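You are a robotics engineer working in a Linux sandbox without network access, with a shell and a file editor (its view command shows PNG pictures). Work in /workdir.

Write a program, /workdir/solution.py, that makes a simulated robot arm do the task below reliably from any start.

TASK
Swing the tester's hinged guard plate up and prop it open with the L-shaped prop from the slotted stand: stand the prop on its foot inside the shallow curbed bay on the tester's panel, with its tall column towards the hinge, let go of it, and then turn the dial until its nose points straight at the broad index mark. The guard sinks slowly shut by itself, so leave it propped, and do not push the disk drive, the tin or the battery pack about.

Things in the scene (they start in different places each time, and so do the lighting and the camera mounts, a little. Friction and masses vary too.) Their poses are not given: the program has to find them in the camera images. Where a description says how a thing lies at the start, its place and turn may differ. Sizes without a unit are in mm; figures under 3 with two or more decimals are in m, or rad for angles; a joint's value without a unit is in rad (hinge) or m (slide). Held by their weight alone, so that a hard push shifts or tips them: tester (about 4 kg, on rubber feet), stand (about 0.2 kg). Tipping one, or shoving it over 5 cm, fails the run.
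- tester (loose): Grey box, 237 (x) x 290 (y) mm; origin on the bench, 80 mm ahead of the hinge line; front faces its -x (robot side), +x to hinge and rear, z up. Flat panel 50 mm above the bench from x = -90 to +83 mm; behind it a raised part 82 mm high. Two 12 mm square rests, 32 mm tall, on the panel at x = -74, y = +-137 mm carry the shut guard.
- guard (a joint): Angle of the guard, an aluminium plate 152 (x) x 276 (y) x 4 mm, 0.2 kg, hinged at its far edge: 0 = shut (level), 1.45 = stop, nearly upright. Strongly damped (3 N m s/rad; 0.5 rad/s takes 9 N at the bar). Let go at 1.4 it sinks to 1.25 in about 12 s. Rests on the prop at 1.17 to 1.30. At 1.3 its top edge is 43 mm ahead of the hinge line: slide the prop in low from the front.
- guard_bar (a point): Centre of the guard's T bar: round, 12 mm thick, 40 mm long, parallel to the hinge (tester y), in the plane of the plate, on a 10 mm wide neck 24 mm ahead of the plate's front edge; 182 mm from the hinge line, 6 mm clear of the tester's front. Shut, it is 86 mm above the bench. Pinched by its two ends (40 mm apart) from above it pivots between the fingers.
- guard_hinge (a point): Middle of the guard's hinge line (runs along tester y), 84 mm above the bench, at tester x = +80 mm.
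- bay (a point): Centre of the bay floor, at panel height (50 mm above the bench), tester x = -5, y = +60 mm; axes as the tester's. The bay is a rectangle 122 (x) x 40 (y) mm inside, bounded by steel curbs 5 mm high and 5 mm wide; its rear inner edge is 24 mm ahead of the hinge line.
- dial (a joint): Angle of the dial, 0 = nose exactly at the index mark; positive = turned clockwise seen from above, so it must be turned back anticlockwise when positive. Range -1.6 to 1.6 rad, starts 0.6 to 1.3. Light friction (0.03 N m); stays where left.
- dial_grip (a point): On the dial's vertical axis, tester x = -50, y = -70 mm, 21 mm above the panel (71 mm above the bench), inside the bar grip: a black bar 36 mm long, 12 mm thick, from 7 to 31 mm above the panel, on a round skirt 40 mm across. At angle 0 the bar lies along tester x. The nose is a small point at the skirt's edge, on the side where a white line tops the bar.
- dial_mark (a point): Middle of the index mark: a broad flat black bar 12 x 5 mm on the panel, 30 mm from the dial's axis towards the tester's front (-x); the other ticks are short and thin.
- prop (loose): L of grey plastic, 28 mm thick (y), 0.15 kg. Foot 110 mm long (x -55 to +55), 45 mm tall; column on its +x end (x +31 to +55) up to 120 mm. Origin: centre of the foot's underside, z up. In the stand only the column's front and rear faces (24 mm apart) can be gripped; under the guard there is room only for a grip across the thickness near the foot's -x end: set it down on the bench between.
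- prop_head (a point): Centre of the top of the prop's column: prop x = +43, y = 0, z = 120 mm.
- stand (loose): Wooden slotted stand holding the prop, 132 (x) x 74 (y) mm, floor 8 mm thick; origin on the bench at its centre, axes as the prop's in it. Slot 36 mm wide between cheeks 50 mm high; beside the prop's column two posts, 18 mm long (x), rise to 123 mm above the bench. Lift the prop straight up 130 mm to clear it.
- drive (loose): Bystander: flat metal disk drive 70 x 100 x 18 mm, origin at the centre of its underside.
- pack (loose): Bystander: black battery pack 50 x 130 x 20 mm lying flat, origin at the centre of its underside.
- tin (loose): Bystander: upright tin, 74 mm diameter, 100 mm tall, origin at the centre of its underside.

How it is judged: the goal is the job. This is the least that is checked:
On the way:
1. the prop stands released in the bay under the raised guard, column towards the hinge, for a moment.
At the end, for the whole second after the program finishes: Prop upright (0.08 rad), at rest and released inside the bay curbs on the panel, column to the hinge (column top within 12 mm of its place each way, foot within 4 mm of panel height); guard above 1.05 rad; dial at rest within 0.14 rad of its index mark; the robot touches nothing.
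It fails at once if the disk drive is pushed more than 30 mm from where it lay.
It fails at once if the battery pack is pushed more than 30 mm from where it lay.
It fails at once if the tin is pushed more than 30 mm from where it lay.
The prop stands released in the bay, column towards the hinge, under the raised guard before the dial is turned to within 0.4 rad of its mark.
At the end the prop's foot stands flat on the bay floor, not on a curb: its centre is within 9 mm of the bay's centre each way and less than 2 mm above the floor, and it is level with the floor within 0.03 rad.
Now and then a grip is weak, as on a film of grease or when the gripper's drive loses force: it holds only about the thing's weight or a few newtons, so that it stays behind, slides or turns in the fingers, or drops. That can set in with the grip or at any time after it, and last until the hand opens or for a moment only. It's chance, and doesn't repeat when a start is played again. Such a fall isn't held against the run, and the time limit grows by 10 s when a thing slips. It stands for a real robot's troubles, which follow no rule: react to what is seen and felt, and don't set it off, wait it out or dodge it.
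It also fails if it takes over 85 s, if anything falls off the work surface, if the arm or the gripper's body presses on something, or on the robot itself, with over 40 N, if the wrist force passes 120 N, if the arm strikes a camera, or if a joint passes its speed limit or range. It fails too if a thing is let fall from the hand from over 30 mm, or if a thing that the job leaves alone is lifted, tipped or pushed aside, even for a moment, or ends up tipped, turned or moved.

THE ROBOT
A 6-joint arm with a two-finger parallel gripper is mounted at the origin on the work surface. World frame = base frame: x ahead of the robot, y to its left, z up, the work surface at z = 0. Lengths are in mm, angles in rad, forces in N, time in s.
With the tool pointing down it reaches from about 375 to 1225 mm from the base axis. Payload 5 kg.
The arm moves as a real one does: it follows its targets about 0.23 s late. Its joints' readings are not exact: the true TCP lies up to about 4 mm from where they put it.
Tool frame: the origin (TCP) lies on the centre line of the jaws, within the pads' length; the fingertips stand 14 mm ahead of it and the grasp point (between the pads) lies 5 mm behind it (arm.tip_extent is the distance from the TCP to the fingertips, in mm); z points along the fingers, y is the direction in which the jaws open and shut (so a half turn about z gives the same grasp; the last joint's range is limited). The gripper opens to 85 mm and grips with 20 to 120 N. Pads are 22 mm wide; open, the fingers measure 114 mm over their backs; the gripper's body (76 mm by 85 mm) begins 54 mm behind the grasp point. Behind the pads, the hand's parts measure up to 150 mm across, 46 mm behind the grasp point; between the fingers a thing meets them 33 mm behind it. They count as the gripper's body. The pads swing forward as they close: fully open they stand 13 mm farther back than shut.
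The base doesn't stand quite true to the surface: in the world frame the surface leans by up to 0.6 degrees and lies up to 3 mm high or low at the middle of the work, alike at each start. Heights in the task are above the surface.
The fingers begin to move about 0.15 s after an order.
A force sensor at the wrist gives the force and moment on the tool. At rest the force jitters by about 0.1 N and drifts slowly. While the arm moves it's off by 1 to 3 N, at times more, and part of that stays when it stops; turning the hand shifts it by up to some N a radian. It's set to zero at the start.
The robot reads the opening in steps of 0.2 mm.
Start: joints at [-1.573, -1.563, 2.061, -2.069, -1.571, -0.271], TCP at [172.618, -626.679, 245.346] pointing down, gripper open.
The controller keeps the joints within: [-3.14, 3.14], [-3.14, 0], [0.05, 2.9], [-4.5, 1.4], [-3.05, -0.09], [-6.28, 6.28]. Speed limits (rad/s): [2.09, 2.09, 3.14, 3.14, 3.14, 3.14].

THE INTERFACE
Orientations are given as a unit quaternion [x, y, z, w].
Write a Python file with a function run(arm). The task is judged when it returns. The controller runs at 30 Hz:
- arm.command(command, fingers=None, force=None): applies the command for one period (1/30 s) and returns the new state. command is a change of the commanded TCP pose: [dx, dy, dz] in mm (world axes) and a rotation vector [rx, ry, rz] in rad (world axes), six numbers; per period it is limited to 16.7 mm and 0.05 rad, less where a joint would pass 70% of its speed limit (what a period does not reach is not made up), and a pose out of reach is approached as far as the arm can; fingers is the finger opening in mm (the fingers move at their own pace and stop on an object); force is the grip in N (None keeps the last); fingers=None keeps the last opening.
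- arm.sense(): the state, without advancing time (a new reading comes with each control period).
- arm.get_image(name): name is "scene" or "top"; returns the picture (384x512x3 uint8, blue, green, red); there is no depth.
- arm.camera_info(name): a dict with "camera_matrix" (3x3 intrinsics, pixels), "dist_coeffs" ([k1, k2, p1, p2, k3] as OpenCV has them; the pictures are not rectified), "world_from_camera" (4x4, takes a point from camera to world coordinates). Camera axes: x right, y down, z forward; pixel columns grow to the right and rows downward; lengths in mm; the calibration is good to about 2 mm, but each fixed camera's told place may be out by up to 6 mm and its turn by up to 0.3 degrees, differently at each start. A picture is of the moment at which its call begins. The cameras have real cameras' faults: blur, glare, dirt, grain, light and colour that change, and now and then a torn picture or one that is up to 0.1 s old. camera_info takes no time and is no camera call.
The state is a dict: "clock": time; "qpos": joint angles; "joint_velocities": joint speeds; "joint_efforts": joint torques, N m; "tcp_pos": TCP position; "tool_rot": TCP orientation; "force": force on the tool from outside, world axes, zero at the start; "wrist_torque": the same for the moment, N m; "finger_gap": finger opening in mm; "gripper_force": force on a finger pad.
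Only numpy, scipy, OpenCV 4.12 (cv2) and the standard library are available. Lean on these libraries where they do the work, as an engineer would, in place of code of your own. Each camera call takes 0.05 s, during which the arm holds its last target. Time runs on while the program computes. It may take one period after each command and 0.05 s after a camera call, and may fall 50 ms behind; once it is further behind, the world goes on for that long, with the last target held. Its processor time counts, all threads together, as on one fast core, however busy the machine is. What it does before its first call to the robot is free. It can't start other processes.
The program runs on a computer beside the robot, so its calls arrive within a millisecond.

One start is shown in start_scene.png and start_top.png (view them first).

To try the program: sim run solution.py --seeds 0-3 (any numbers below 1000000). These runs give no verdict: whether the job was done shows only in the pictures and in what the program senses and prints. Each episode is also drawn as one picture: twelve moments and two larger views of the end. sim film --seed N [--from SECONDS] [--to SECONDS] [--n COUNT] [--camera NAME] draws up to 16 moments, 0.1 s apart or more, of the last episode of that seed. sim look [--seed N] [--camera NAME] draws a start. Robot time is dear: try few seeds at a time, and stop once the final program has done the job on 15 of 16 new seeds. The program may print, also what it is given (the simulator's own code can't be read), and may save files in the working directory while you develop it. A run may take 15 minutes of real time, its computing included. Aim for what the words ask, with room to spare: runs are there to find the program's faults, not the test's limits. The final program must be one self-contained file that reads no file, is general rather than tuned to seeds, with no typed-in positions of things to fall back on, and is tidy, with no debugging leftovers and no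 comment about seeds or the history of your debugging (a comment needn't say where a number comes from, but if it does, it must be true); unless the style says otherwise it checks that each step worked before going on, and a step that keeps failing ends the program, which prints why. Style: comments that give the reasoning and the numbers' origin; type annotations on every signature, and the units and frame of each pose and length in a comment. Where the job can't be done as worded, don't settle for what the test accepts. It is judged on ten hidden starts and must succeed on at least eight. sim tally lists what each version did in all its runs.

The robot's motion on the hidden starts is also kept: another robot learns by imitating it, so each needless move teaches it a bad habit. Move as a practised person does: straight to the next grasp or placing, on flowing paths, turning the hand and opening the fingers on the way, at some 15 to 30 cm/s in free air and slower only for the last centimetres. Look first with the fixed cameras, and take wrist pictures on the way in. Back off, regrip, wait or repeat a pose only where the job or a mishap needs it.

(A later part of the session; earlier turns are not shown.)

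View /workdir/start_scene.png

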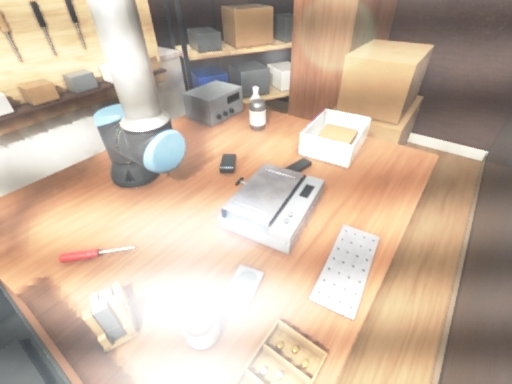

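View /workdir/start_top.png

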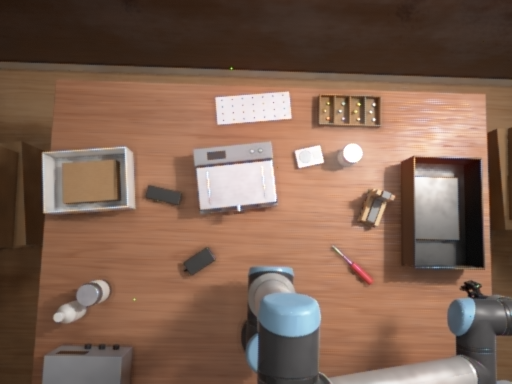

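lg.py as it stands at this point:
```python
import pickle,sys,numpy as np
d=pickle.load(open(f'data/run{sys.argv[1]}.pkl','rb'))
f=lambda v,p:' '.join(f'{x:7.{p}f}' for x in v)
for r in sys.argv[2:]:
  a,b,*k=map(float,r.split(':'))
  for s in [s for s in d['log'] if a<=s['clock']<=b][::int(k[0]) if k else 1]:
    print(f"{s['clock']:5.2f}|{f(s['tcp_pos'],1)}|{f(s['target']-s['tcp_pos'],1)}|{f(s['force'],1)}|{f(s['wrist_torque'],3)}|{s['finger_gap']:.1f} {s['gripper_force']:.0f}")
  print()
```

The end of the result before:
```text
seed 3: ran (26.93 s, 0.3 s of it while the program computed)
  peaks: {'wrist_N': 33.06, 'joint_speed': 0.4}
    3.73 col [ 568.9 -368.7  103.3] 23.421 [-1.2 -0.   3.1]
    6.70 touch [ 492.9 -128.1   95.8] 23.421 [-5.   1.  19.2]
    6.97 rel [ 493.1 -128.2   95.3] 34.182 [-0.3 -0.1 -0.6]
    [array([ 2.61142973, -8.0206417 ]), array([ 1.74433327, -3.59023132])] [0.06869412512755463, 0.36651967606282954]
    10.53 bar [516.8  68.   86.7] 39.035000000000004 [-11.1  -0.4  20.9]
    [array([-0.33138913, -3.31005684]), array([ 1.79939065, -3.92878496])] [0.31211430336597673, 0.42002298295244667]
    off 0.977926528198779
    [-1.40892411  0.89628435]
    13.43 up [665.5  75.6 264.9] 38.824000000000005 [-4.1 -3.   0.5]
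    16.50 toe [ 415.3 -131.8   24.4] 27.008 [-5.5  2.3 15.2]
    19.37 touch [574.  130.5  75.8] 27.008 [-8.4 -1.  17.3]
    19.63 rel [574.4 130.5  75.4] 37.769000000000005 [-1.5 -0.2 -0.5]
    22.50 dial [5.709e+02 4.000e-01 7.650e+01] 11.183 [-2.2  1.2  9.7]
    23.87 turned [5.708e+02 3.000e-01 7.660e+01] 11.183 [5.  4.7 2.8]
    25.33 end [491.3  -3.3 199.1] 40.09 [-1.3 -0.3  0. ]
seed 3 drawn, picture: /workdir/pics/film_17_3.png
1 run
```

View /workdir/pics/film_17_3.png

```bash
cd /workdir; python3 lg.py 3 2.9:6.2:3 6.2:7 9.8:10.6 10.6:13.6:4 16:19:3 19:19.7 21.9:24:2
```

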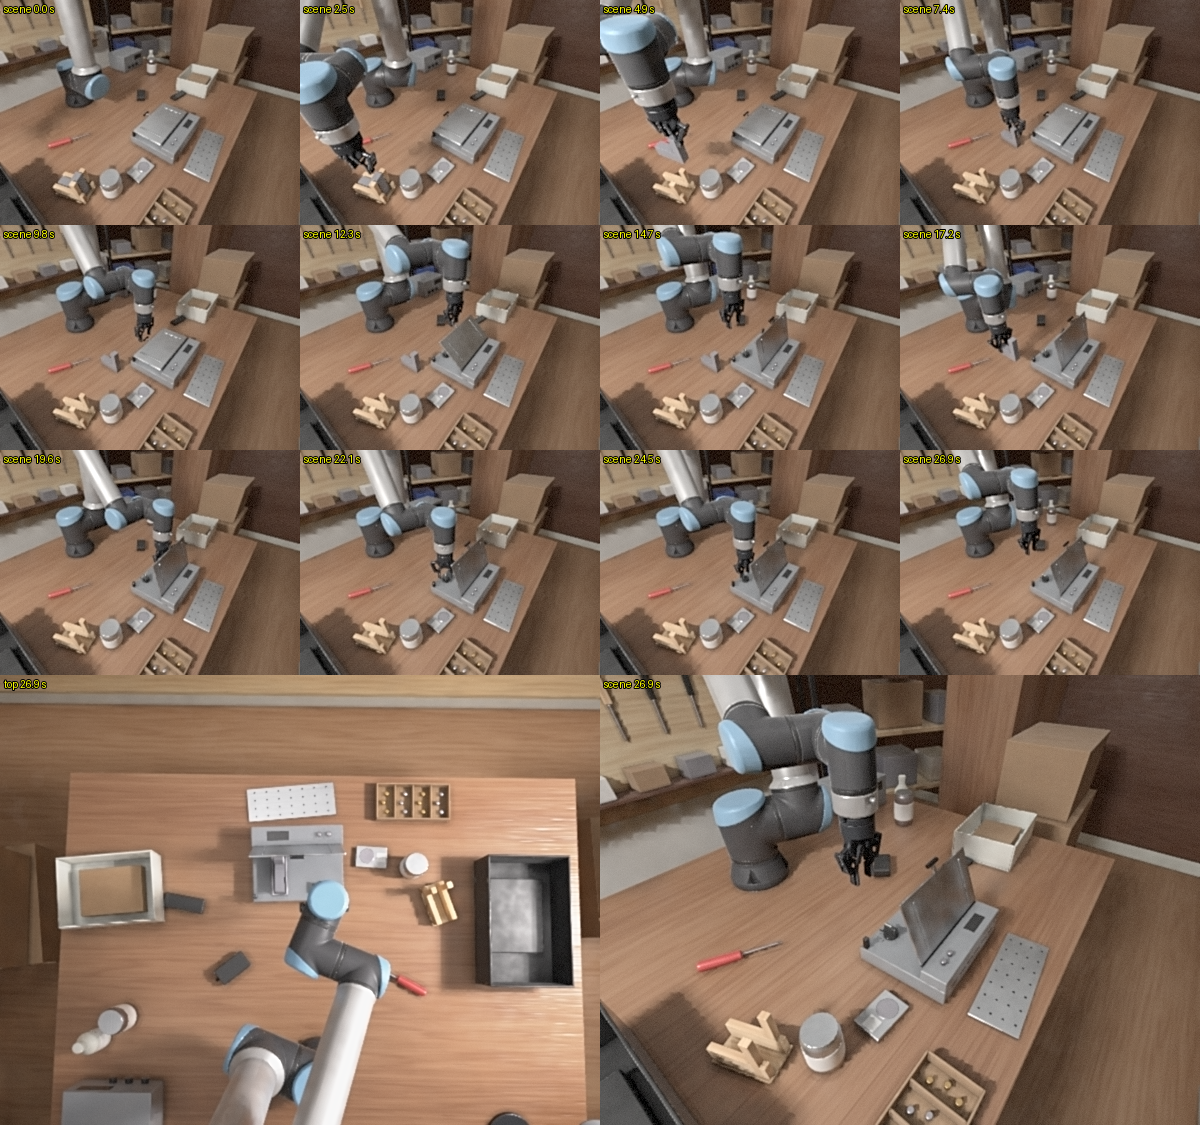

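```text
 2.90|  567.6  -369.6   130.9|    1.2     1.0   -20.9|   -0.5    -0.0    -1.2|  0.019  -0.025  -0.004|55.1 0
 3.00|  568.3  -369.1   121.6|    0.5     0.5   -18.0|   -0.4    -0.2    -0.9|  0.006  -0.020  -0.003|55.1 0
 3.10|  568.6  -368.8   113.2|    0.2     0.2   -10.2|   -1.2    -0.4    -1.1|  0.006  -0.008  -0.005|55.1 0
 3.20|  568.7  -368.6   107.9|    0.2     0.0    -4.9|   -0.1    -0.2    -0.9|  0.009  -0.020  -0.001|55.1 0
 3.30|  568.7  -368.6   105.2|    0.1    -0.0    -2.2|   -0.1    -0.3    -0.7|  0.010   0.000   0.003|55.1 0
 3.40|  568.8  -368.6   104.0|    0.0    -0.0    -1.0|   -0.5    -0.4    -0.8|  0.001  -0.009  -0.002|53.6 0
 3.50|  568.8  -368.6   103.4|    0.0    -0.0    -0.4|   -0.3    -0.3    -0.6|  0.009  -0.004   0.002|39.2 0
 3.60|  568.8  -368.6   103.2|    0.0     0.0    -0.2|   -2.1    -1.0     0.5| -0.185   0.411  -0.007|24.3 1
 3.70|  568.9  -368.7   103.3|   -0.1     0.1    -0.3|   -1.2    -0.0     2.8|  0.136   0.167  -0.000|23.4 59
 3.80|  568.9  -368.7   103.3|   -0.1     0.1     1.7|   -1.3     0.1     3.0|  0.185   0.216  -0.003|23.4 59
 3.90|  568.7  -368.5   103.7|    0.1    -0.1    11.8|   -0.3    -0.2    -2.9|  0.027  -0.058  -0.000|23.4 59
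 4.00|  568.6  -368.3   107.7|    0.2    -0.2    27.3|    0.3    -0.6    -3.0|  0.023  -0.082  -0.006|23.4 59
 4.10|  568.6  -368.4   118.0|    0.2    -0.2    41.9|    0.0    -0.3    -3.1|  0.030  -0.066   0.001|23.4 59
 4.20|  568.8  -368.6   135.0|   -0.0     0.0    50.0|    1.6     0.3    -3.3|  0.021  -0.073   0.001|23.4 59
 4.30|  569.1  -368.9   156.1|   -0.3     0.3    53.9|    0.7    -0.3    -2.3|  0.025  -0.071   0.003|23.4 59
 4.40|  569.3  -369.1   179.3|   -0.6     0.9    55.1|    0.4    -0.2    -2.1|  0.016  -0.071  -0.004|23.4 59
 4.50|  569.4  -369.0   203.3|   -2.9     7.8    47.0|   -0.4    -0.1    -2.1| -0.053  -0.080   0.002|23.4 59
 4.60|  568.6  -366.5   225.0|   -7.2    21.5    30.6|    0.1    -0.3    -0.8| -0.130  -0.112   0.005|23.4 59
 4.70|  566.1  -358.5   240.3|  -11.8    36.2    13.3|    0.7    -1.1    -0.0| -0.177  -0.115   0.003|23.4 59
 4.80|  561.4  -343.8   247.9|  -14.4    44.3     3.5|    0.1    -0.4    -3.1| -0.089  -0.094   0.002|23.4 59
 4.90|  555.5  -324.9   250.6|  -15.7    48.2    -1.4|   -0.5     0.4    -2.7| -0.036  -0.076  -0.002|23.4 59
 5.00|  548.9  -303.7   250.6|  -16.3    49.9    -3.5|    0.2    -0.8    -2.4| -0.002  -0.070   0.004|23.4 59
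 5.10|  542.0  -281.6   249.3|  -16.6    50.7    -4.5|   -0.4    -1.7    -2.4|  0.002  -0.066  -0.004|23.4 59
 5.20|  534.9  -259.0   247.6|  -16.7    51.0    -4.9|   -0.7    -0.7    -2.4|  0.019  -0.068   0.000|23.4 59
 5.30|  527.8  -236.3   245.6|  -16.8    51.1    -5.1|    0.7    -0.4    -3.1|  0.010  -0.072   0.002|23.4 59
 5.40|  520.7  -213.5   243.4|  -16.8    50.7    -7.6|    0.3     0.3    -1.4|  0.017  -0.061   0.006|23.4 59
 5.50|  513.6  -190.8   240.4|  -15.8    47.5   -17.4|   -0.2    -0.5    -2.1|  0.038  -0.058   0.006|23.4 59
 5.60|  506.9  -169.4   233.7|  -12.9    37.8   -32.0|    0.0     0.5    -1.1|  0.110  -0.042  -0.000|23.4 59
 5.70|  501.4  -151.8   220.9|   -8.4    23.7   -43.8|   -0.9     2.1    -0.1|  0.184  -0.019  -0.000|23.4 59
 5.80|  497.6  -140.2   202.4|   -4.7    12.1   -50.3|   -0.6     0.5    -2.2|  0.163  -0.017  -0.005|23.4 59
 5.90|  495.7  -134.0   180.5|   -2.7     5.9   -52.7|   -1.6     0.8    -2.0|  0.092  -0.038   0.010|23.4 59
 6.00|  494.7  -131.1   157.1|   -1.8     3.0   -46.5|   -1.3    -0.1    -3.2|  0.053  -0.068   0.001|23.4 59
 6.10|  494.1  -129.7   135.7|   -1.1     1.6   -33.1|    0.4    -0.9    -3.0|  0.026  -0.069  -0.005|23.4 59
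 6.20|  493.5  -128.8   119.5|   -0.5     0.7   -19.0|   -0.5    -1.4    -3.3|  0.007  -0.065   0.003|23.4 59

 6.20|  493.5  -128.8   119.5|   -0.5     0.7   -19.0|   -0.5    -1.4    -3.3|  0.007  -0.065   0.003|23.4 59
 6.23|  493.3  -128.6   115.6|   -0.4     0.5   -15.6|   -1.1    -0.4    -2.9|  0.005  -0.066  -0.002|23.4 59
 6.27|  493.3  -128.5   112.4|   -0.3     0.4   -13.1|   -0.2     0.6    -3.1|  0.014  -0.075   0.002|23.4 59
 6.30|  493.2  -128.4   109.7|   -0.2     0.3   -10.9|   -0.1    -0.2    -2.7|  0.017  -0.078   0.003|23.4 59
 6.33|  493.1  -128.3   107.5|   -0.1     0.2    -9.3|   -0.3     0.0    -3.4|  0.015  -0.065   0.004|23.4 59
 6.37|  493.0  -128.2   105.6|   -0.0     0.1    -8.0|   -0.2     0.4    -2.9|  0.013  -0.073  -0.002|23.4 59
 6.40|  493.0  -128.2   104.0|   -0.0     0.1    -7.1|    0.3     0.3    -3.1|  0.001  -0.071  -0.004|23.4 59
 6.43|  492.9  -128.1   102.7|    0.0     0.0    -6.4|    0.2    -0.5    -2.6|  0.011  -0.069   0.001|23.4 59
 6.47|  492.9  -128.1   101.5|    0.0     0.0    -5.8|    0.2    -0.5    -2.4|  0.006  -0.074   0.008|23.4 59
 6.50|  492.9  -128.1   100.5|    0.1    -0.0    -5.3|   -0.1    -0.3    -2.1|  0.008  -0.061  -0.007|23.4 59
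 6.53|  492.9  -128.1    99.6|    0.1    -0.0    -5.0|   -0.4    -0.1    -2.0|  0.010  -0.073  -0.002|23.4 59
 6.57|  492.9  -128.1    98.7|    0.1    -0.0    -4.7|   -0.1     0.0    -1.9|  0.009  -0.076  -0.001|23.4 59
 6.60|  492.9  -128.1    97.9|    0.1    -0.0    -4.6|    0.2    -0.2    -1.4|  0.008  -0.080   0.005|23.4 59
 6.63|  492.9  -128.1    97.2|    0.1    -0.0    -4.4|    0.5     0.4    -1.8|  0.009  -0.080   0.001|23.4 59
 6.67|  492.9  -128.0    96.5|    0.1    -0.1    -4.3|    0.2     0.1    -2.0| -0.004  -0.065   0.003|23.4 59
 6.70|  492.9  -128.1    95.8|    0.1    -0.0    -4.2|   -5.0     1.0    19.2|  0.159   1.178  -0.000|23.4 62
 6.73|  493.3  -128.4    95.6|   -0.3     0.3     0.2|  -10.3     3.1    34.8|  1.243   3.605  -0.007|23.4 63
 6.77|  493.7  -128.7    95.6|   -0.8     0.6     0.2|  -11.5     3.5    40.6|  1.366   4.008  -0.042|23.4 64
 6.80|  494.0  -128.9    95.6|   -1.0     0.8     0.2|   -8.5     1.7    32.3|  0.932   2.918   0.013|23.4 63
 6.83|  494.0  -128.9    95.6|   -1.0     0.8     0.1|   -7.1     1.6    26.8|  0.817   2.323   0.016|23.4 63
 6.87|  493.9  -128.8    95.7|   -0.9     0.7     0.1|   -4.4     0.5    19.2|  0.431   1.387   0.015|23.4 62
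 6.90|  493.7  -128.7    95.7|   -0.8     0.6     0.1|    0.1    -0.0    -0.8|  0.056  -0.010   0.001|24.7 0
 6.93|  493.3  -128.4    95.4|   -0.4     0.3     0.4|   -0.2    -0.2    -0.7|  0.041   0.027  -0.003|29.3 0
 6.97|  493.1  -128.2    95.3|   -0.1     0.1     0.5|   -0.3    -0.1    -0.6|  0.029   0.021  -0.001|34.2 0

 9.80|  516.5    66.7    98.5|   -0.1     0.2   -12.5|   -1.8     0.3    -0.4|  0.019   0.007  -0.004|66.0 0
 9.83|  516.4    66.8    96.0|   -0.1     0.2   -10.0|   -1.7    -0.3    -0.9|  0.012   0.015   0.000|66.0 0
 9.87|  516.4    66.8    93.9|   -0.0     0.1    -7.9|   -1.5     0.1    -0.8|  0.012   0.016  -0.010|66.0 0
 9.90|  516.3    66.9    92.2|    0.0     0.1    -6.2|   -1.5    -0.5    -0.3|  0.009   0.017  -0.006|66.0 0
 9.93|  516.3    66.9    90.8|    0.0     0.1    -4.8|   -1.9    -0.5    -0.2|  0.008   0.013  -0.003|66.0 0
 9.97|  516.3    66.9    89.7|    0.0     0.1    -3.7|   -1.6    -0.5    -0.9|  0.003   0.016  -0.008|66.0 0
10.00|  516.3    66.9    88.8|    0.0     0.0    -2.8|   -1.5    -0.1    -0.8|  0.014   0.008  -0.004|66.0 0
10.03|  516.3    67.0    88.2|    0.0     0.0    -2.2|   -1.6     0.5    -0.8|  0.018   0.006  -0.000|66.0 0
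10.07|  516.3    67.0    87.6|    0.0     0.0    -1.6|   -1.5     0.5    -0.8|  0.018   0.017  -0.004|66.0 0
10.10|  516.3    67.0    87.3|    0.0     0.0    -1.3|   -1.3     0.3    -0.7|  0.019   0.006   0.004|66.0 0
10.13|  516.3    67.0    87.0|    0.0     0.0    -1.0|   -1.6     0.0    -0.5|  0.013  -0.002  -0.009|64.6 0
10.17|  516.3    67.0    86.7|    0.0     0.0    -0.7|   -1.4     0.0    -0.6|  0.005   0.006  -0.006|60.1 0
10.20|  516.3    67.0    86.5|    0.0     0.0    -0.5|   -1.5    -0.1    -0.4|  0.010   0.008   0.007|55.3 0
10.23|  516.3    67.0    86.4|    0.0     0.0    -0.4|   -1.5    -0.4    -0.5|  0.012   0.016   0.002|50.4 0
10.27|  516.4    67.1    86.3|   -0.0    -0.2    -0.3|   -7.1    27.0    17.7|  7.970   1.741   0.174|45.6 13
10.30|  516.5    67.8    86.4|   -0.2    -0.3    -0.4|   -7.6    24.4    24.2|  7.333   1.684   0.161|40.5 12
10.33|  516.8    67.7    86.7|   -0.5     0.4    -0.7|  -10.4     8.6    21.4|  2.975   2.467   0.218|39.0 30
10.37|  516.8    67.6    86.7|   -0.5     0.7    -0.7|   -9.8    10.9    20.7|  3.504   2.228   0.219|39.0 30
10.40|  516.8    67.6    86.7|   -0.5     1.0    -0.7|  -10.0     9.2    20.9|  3.030   2.317   0.207|39.0 30
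10.43|  516.8    67.7    86.7|   -0.5     1.1    -0.7|  -10.6     7.1    21.0|  2.440   2.410   0.205|39.0 30
10.47|  516.8    67.8    86.7|   -0.5     1.2    -0.7|  -10.9     4.6    21.0|  1.780   2.482   0.197|39.0 30
10.50|  516.8    67.9    86.7|   -0.5     1.3    -0.7|  -11.1     2.1    21.2|  1.073   2.545   0.187|39.0 30
10.53|  516.8    68.0    86.7|   -0.5     1.2    -0.7|  -11.1    -0.4    20.9|  0.367   2.598   0.182|39.0 30

10.87|  516.8    68.4    86.7|   -0.5     0.8    -0.1|  -11.9   -12.1    19.5| -2.813   2.858   0.156|39.0 30
11.00|  516.7    68.5    87.3|    0.2     0.8    10.7|    0.3   -13.5    -2.6| -3.143  -0.387   0.161|39.0 30
11.13|  516.7    68.8    93.0|    1.9     0.5    20.9|    2.9    -7.9    -9.1| -1.756  -1.034   0.074|39.0 31
11.27|  517.6    69.0   104.4|    4.2     0.4    25.1|    0.6    -6.9   -12.9| -1.688  -0.462   0.039|38.8 31
11.40|  519.7    69.1   118.5|    6.6     0.5    26.4|   -1.0    -6.4   -14.0| -1.820   0.064   0.010|38.8 32
11.53|  523.1    69.3   133.3|    9.0     0.6    26.5|   -2.6    -6.1   -13.2| -1.855   0.361   0.031|38.8 32
11.67|  527.9    69.5   148.2|   11.3     0.7    25.9|   -2.8    -7.0   -13.7| -1.831   0.687  -0.009|38.8 32
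11.80|  534.0    69.8   162.7|   13.6     0.8    25.1|   -5.0    -6.9   -13.5| -2.023   1.055   0.080|38.8 32
11.93|  541.4    70.1   176.6|   15.7     0.9    24.0|   -5.2    -6.7   -11.7| -2.002   1.644   0.005|38.8 32
12.07|  550.0    70.5   189.9|   17.8     1.0    22.6|   -9.4    -7.8   -10.9| -2.010   2.317  -0.004|38.8 32
12.20|  559.7    70.9   202.4|   19.7     1.1    21.1|  -10.6    -7.3    -8.8| -1.998   2.682   0.106|38.8 32
12.33|  570.5    71.4   214.1|   21.4     1.1    19.3|  -11.8    -7.2    -7.1| -1.870   3.093   0.009|38.8 32
12.47|  582.4    72.0   224.8|   22.9     1.2    17.4|  -14.7    -6.4    -5.2| -1.748   3.821  -0.019|38.8 32
12.60|  595.1    72.5   234.4|   24.2     1.2    15.4|  -16.1    -6.1    -1.6| -1.625   4.345  -0.021|38.8 32
12.73|  608.7    73.1   243.0|   25.3     1.3    13.0|  -16.2    -4.8     0.1| -1.500   4.459   0.027|38.8 32
12.87|  623.1    73.7   250.4|   26.1     1.3    10.6|  -16.1    -4.5     1.9| -1.231   4.347   0.157|38.8 32
13.00|  638.0    74.4   256.6|   25.8     1.3     8.0|  -16.5    -3.8     4.5| -1.096   4.463   0.140|38.8 33
13.13|  652.4    75.0   261.3|   14.8     0.9     4.1|  -14.7    -3.4     7.4| -0.902   4.016  -0.040|38.8 33
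13.27|  661.4    75.4   263.8|    5.8     0.4     1.5|   -8.6    -3.3     2.0| -0.750   2.081   0.022|38.8 33
13.40|  665.1    75.6   264.7|    2.1     0.3     0.6|   -4.8    -2.9     0.7| -0.777   1.195   0.054|38.8 32
13.53|  666.4    75.7   265.1|    0.8     0.2     0.3|   -3.8    -2.8    -0.3| -0.804   0.924   0.062|38.8 32

16.00|  415.1  -131.6    28.5|   -0.1     0.1    -4.5|   -1.1    -0.3    -1.0|  0.009   0.022   0.005|55.1 0
16.10|  415.1  -131.6    26.0|   -0.0     0.0    -2.0|   -1.8    -0.1    -1.4| -0.003   0.015  -0.007|55.1 0
16.20|  415.0  -131.6    24.9|   -0.0     0.0    -0.9|   -1.5    -0.1    -0.5|  0.001   0.008  -0.003|53.6 0
16.30|  415.0  -131.5    24.4|    0.0    -0.0    -0.4|   -1.5    -0.2    -0.1| -0.002   0.012  -0.004|39.2 0
16.40|  415.2  -131.8    24.4|   -0.2     0.2    -0.4|   -1.9     0.6     8.3|  0.335   0.201  -0.009|27.0 79
16.50|  415.3  -131.8    24.4|   -0.3     0.3    -0.4|   -5.5     2.3    15.2|  0.760   1.127   0.032|27.0 80
16.60|  415.3  -131.8    24.4|   -0.3     0.3     4.1|   -0.7    -0.3     2.8| -0.045  -0.182   0.009|27.0 79
16.70|  414.9  -131.4    25.6|    0.1    -0.1    16.4|   -1.8    -0.6    -2.5|  0.021   0.108  -0.003|27.0 79
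16.80|  414.8  -131.4    31.5|    0.2    -0.2    32.7|   -1.2     0.3    -4.3|  0.008   0.104  -0.002|27.0 79
16.90|  415.0  -131.6    44.1|    0.0     0.0    45.1|   -2.0     1.1    -3.8| -0.001   0.101   0.004|27.0 79
17.00|  415.4  -131.9    62.6|   -0.3     0.6    50.8|   -1.3    -0.3    -2.9|  0.003   0.091  -0.005|27.0 79
17.10|  416.0  -132.1    84.1|    2.4     7.1    44.5|   -1.4     0.7    -1.4| -0.061   0.116  -0.006|27.0 79
17.20|  417.3  -130.0   104.3|    9.1    20.6    29.3|   -1.3    -0.5    -1.7| -0.132   0.150  -0.010|27.0 79
17.30|  421.1  -122.4   118.7|   16.6    35.0    14.5|   -1.7    -1.6    -2.2| -0.172   0.183  -0.006|27.0 79
17.40|  428.1  -108.5   126.5|   21.1    43.4     6.3|   -1.6    -1.2    -2.5| -0.105   0.148  -0.001|27.0 79
17.50|  437.3   -90.4   130.0|   23.3    47.5     2.3|   -1.7    -1.0    -2.8| -0.055   0.117  -0.008|27.0 79
17.60|  447.8   -70.2   131.4|   24.3    49.5     0.5|   -2.1     0.5    -2.1| -0.023   0.112  -0.004|27.0 79
17.70|  458.8   -48.9   131.8|   24.7    50.5    -0.4|    0.4     0.6    -1.1| -0.009   0.091   0.005|27.0 79
17.80|  470.0   -27.2   131.8|   24.9    50.9    -0.8|   -0.9     0.2    -1.1| -0.006   0.097  -0.003|27.0 79
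17.90|  481.4    -5.2   131.6|   25.0    51.2    -1.0|   -3.1    -0.4    -3.0| -0.004   0.096   0.001|27.0 79
18.00|  492.7    16.9   131.3|   25.0    51.3    -1.1|   -0.7    -0.3    -1.7|  0.015   0.102   0.001|27.0 79
18.10|  504.1    39.1   130.9|   25.1    51.4    -1.2|   -3.6    -0.1    -2.0|  0.003   0.097   0.003|27.0 79
18.20|  515.6    61.3   130.5|   25.1    51.1    -1.5|   -0.9    -1.2    -2.4|  0.014   0.086  -0.002|27.0 79
18.30|  527.0    83.2   130.0|   24.8    42.8    -7.5|   -0.7     2.0    -1.1|  0.076   0.084   0.007|27.0 79
18.40|  538.3   102.5   127.5|   21.4    27.2   -14.1|   -2.0     1.0    -1.9|  0.168   0.051  -0.004|27.0 79
18.50|  548.2   115.8   122.1|   16.7    14.3   -16.3|    0.2     0.9    -1.3|  0.160   0.045  -0.005|27.0 79
18.60|  556.0   123.3   115.1|   13.9     7.0   -16.8|   -0.6     1.3    -2.1|  0.111   0.053   0.005|27.0 79
18.70|  562.4   127.1   107.8|   11.5     3.4   -17.4|   -2.1     1.3    -2.8|  0.058   0.066  -0.003|27.0 79
18.80|  567.7   129.0   100.1|    6.6     1.6   -17.6|   -1.0     0.3    -2.2|  0.034   0.031  -0.000|27.0 79
18.90|  571.0   129.8    92.3|    3.2     0.7   -12.2|   -0.7     0.1    -2.6|  0.023   0.043  -0.006|27.0 79
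19.00|  572.6   130.2    86.3|    1.6     0.3    -8.0|   -1.6    -0.0    -2.6|  0.008   0.074  -0.004|27.0 79

19.00|  572.6   130.2    86.3|    1.6     0.3    -8.0|   -1.6    -0.0    -2.6|  0.008   0.074  -0.004|27.0 79
19.03|  573.0   130.3    84.8|    1.3     0.2    -7.1|   -1.4    -0.1    -2.2|  0.018   0.072  -0.004|27.0 79
19.07|  573.2   130.4    83.4|    1.0     0.2    -6.3|   -0.9    -0.3    -2.3|  0.015   0.073  -0.002|27.0 79
19.10|  573.4   130.4    82.3|    0.8     0.1    -5.8|   -1.5     0.0    -2.5|  0.018   0.082  -0.002|27.0 79
19.13|  573.6   130.4    81.2|    0.7     0.1    -5.3|   -1.4     0.1    -2.7|  0.011   0.073  -0.004|27.0 79
19.17|  573.7   130.5    80.3|    0.5     0.1    -5.0|   -1.2    -0.3    -2.5|  0.004   0.090   0.004|27.0 79
19.20|  573.8   130.5    79.4|    0.5     0.1    -4.7|   -1.2    -0.3    -2.5|  0.007   0.092  -0.003|27.0 79
19.23|  573.9   130.5    78.6|    0.4     0.0    -4.5|   -1.7    -0.5    -2.1|  0.012   0.089  -0.005|27.0 79
19.27|  573.9   130.5    77.9|    0.3     0.0    -4.4|   -1.8    -0.2    -1.5|  0.005   0.091  -0.010|27.0 79
19.30|  573.9   130.5    77.2|    0.3     0.0    -4.3|   -1.2    -0.0    -2.0|  0.002   0.088  -0.011|27.0 79
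19.33|  574.0   130.5    76.5|    0.3     0.0    -4.2|   -1.5    -0.2    -2.0|  0.011   0.078  -0.007|27.0 79
19.37|  574.0   130.5    75.8|    0.2     0.0    -4.1|   -8.4    -1.0    17.3|  0.044   1.567   0.005|27.0 81
19.40|  574.5   130.5    75.6|   -0.3     0.0     0.2|   -8.1    -0.6    25.7|  0.289   1.842   0.029|27.0 82
19.43|  575.0   130.5    75.6|   -0.8     0.0     0.3|   -9.6    -0.0    32.1|  0.359   2.289   0.033|27.0 83
19.47|  575.3   130.5    75.6|   -1.1     0.0     0.2|   -8.2     0.2    27.3|  0.322   2.015   0.018|27.0 83
19.50|  575.3   130.5    75.7|   -1.1     0.0     0.2|   -5.7    -0.1    21.2|  0.271   1.301   0.042|27.0 82
19.53|  575.3   130.5    75.7|   -1.1     0.0     0.1|   -1.1     0.1    13.3|  0.241   0.028   0.042|27.0 81
19.57|  575.2   130.5    75.8|   -1.0     0.0     0.1|   -0.8     0.1    -0.0| -0.006  -0.043  -0.005|28.3 0
19.60|  574.7   130.5    75.5|   -0.4     0.0     0.4|   -1.7    -0.3    -0.5|  0.010   0.059  -0.005|32.9 0
19.63|  574.4   130.5    75.4|   -0.2     0.0     0.5|   -1.5    -0.2    -0.5|  0.014   0.037  -0.006|37.8 0
19.67|  574.3   130.6    75.4|   -0.1     0.0     1.1|   -1.5    -0.1    -0.4|  0.008   0.022  -0.003|42.6 0
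19.70|  574.3   130.6    75.5|   -0.0     0.0     2.4|   -1.2    -0.1    -0.3|  0.011   0.018  -0.017|47.7 0

22.03|  570.0     0.2    76.2|    0.0    -0.0    -0.2|   -0.3     0.3    -0.4|  0.013  -0.014   0.002|44.9 0
22.10|  570.0     0.2    76.1|    0.0    -0.0    -0.1|   -0.3     0.2    -0.4|  0.013  -0.009  -0.001|44.9 0
22.17|  570.0     0.2    76.1|    0.0    -0.0    -0.1|   -0.3     0.1    -0.5|  0.007  -0.003  -0.010|43.7 0
22.23|  570.0     0.2    76.0|    0.0    -0.0    -0.0|   -0.3     0.1    -0.4|  0.013  -0.015   0.004|34.2 0
22.30|  570.1     0.3    76.1|   -0.1    -0.0    -0.1|   10.4     4.7     1.2|  1.133  -3.339   0.052|24.3 5
22.37|  571.1     0.2    76.7|   -0.6     0.5    -0.7|   14.1     7.8    -8.7|  2.274  -4.157   0.014|14.3 8
22.43|  570.8     0.4    76.5|    0.0     0.5    -0.5|    0.7     3.4     8.5|  0.930  -0.380   0.020|11.2 32
22.50|  570.9     0.4    76.5|    0.0     0.5    -0.5|   -2.2     1.2     9.7|  0.292   0.511   0.030|11.2 32
22.57|  571.0     0.5    76.5|   -0.1     0.5    -0.5|   -5.0    -0.4    12.1| -0.190   1.324   0.027|11.2 32
22.63|  571.0     0.5    76.5|   -0.1     0.4    -0.5|   -6.8    -1.7    13.8| -0.521   1.894  -0.028|11.2 32
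22.70|  571.0     0.5    76.5|   -0.2     0.4    -0.5|   -8.1    -2.3    14.9| -0.717   2.223  -0.039|11.2 33
22.77|  571.1     0.6    76.5|   -0.3     0.3    -0.5|   -7.9    -2.2    14.6| -0.797   2.349  -0.029|11.2 33
22.83|  571.1     0.6    76.5|   -0.4     0.2    -0.5|   -8.3    -2.8    14.5| -0.795   2.331  -0.041|11.2 33
22.90|  571.1     0.5    76.5|   -0.4     0.2    -0.5|   -8.1    -2.0    14.1| -0.750   2.163  -0.038|11.2 33
22.97|  571.0     0.5    76.5|   -0.5     0.2    -0.5|   -6.5    -2.2    13.9| -0.727   1.898  -0.034|11.2 32
23.03|  571.0     0.5    76.5|   -0.6     0.1    -0.5|   -4.8    -2.3    12.6| -0.677   1.564  -0.044|11.2 32
23.10|  571.0     0.4    76.5|   -0.6     0.1    -0.5|   -5.5    -0.8    10.8| -0.507   1.199  -0.048|11.2 32
23.17|  571.0     0.4    76.5|   -0.7     0.1    -0.5|   -3.4    -1.3    10.3| -0.318   0.812  -0.048|11.2 32
23.23|  571.0     0.4    76.5|   -0.8     0.0    -0.5|   -1.7     0.6     9.3| -0.104   0.399  -0.045|11.2 32
23.30|  570.9     0.4    76.5|   -0.8    -0.0    -0.5|    0.5     1.1     7.3|  0.108  -0.030  -0.043|11.2 32
23.37|  570.9     0.3    76.5|   -0.9    -0.0    -0.5|    1.2     1.0     6.8|  0.332  -0.438  -0.054|11.2 32
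23.43|  570.9     0.3    76.6|   -0.9    -0.1    -0.6|    2.5     2.5     5.3|  0.541  -0.830  -0.046|11.2 31
23.50|  570.9     0.3    76.6|   -0.9    -0.1    -0.6|    3.2     2.6     3.9|  0.730  -1.167  -0.041|11.2 31
23.57|  570.9     0.3    76.6|   -0.9    -0.1    -0.6|    4.1     3.8     3.2|  0.880  -1.429  -0.044|11.2 31
23.63|  570.8     0.3    76.6|   -0.9    -0.0    -0.6|    4.7     3.9     3.6|  0.988  -1.629  -0.038|11.2 31
23.70|  570.8     0.3    76.6|   -0.9    -0.0    -0.6|    4.4     4.1     3.0|  1.067  -1.753  -0.043|11.2 31
23.77|  570.8     0.3    76.6|   -0.8    -0.0    -0.6|    4.8     4.3     2.8|  1.104  -1.829  -0.044|11.2 31
23.83|  570.8     0.3    76.6|   -0.8    -0.0    -0.6|    5.0     4.8     2.7|  1.121  -1.883  -0.035|11.2 31
23.90|  570.8     0.3    76.6|   -0.8    -0.0    -0.6|    5.0     4.6     2.9|  1.132  -1.904  -0.031|11.2 31
23.97|  570.8     0.3    76.6|   -0.8    -0.0    -0.6|    5.0     4.5     2.6|  1.151  -1.918  -0.042|11.2 31
```

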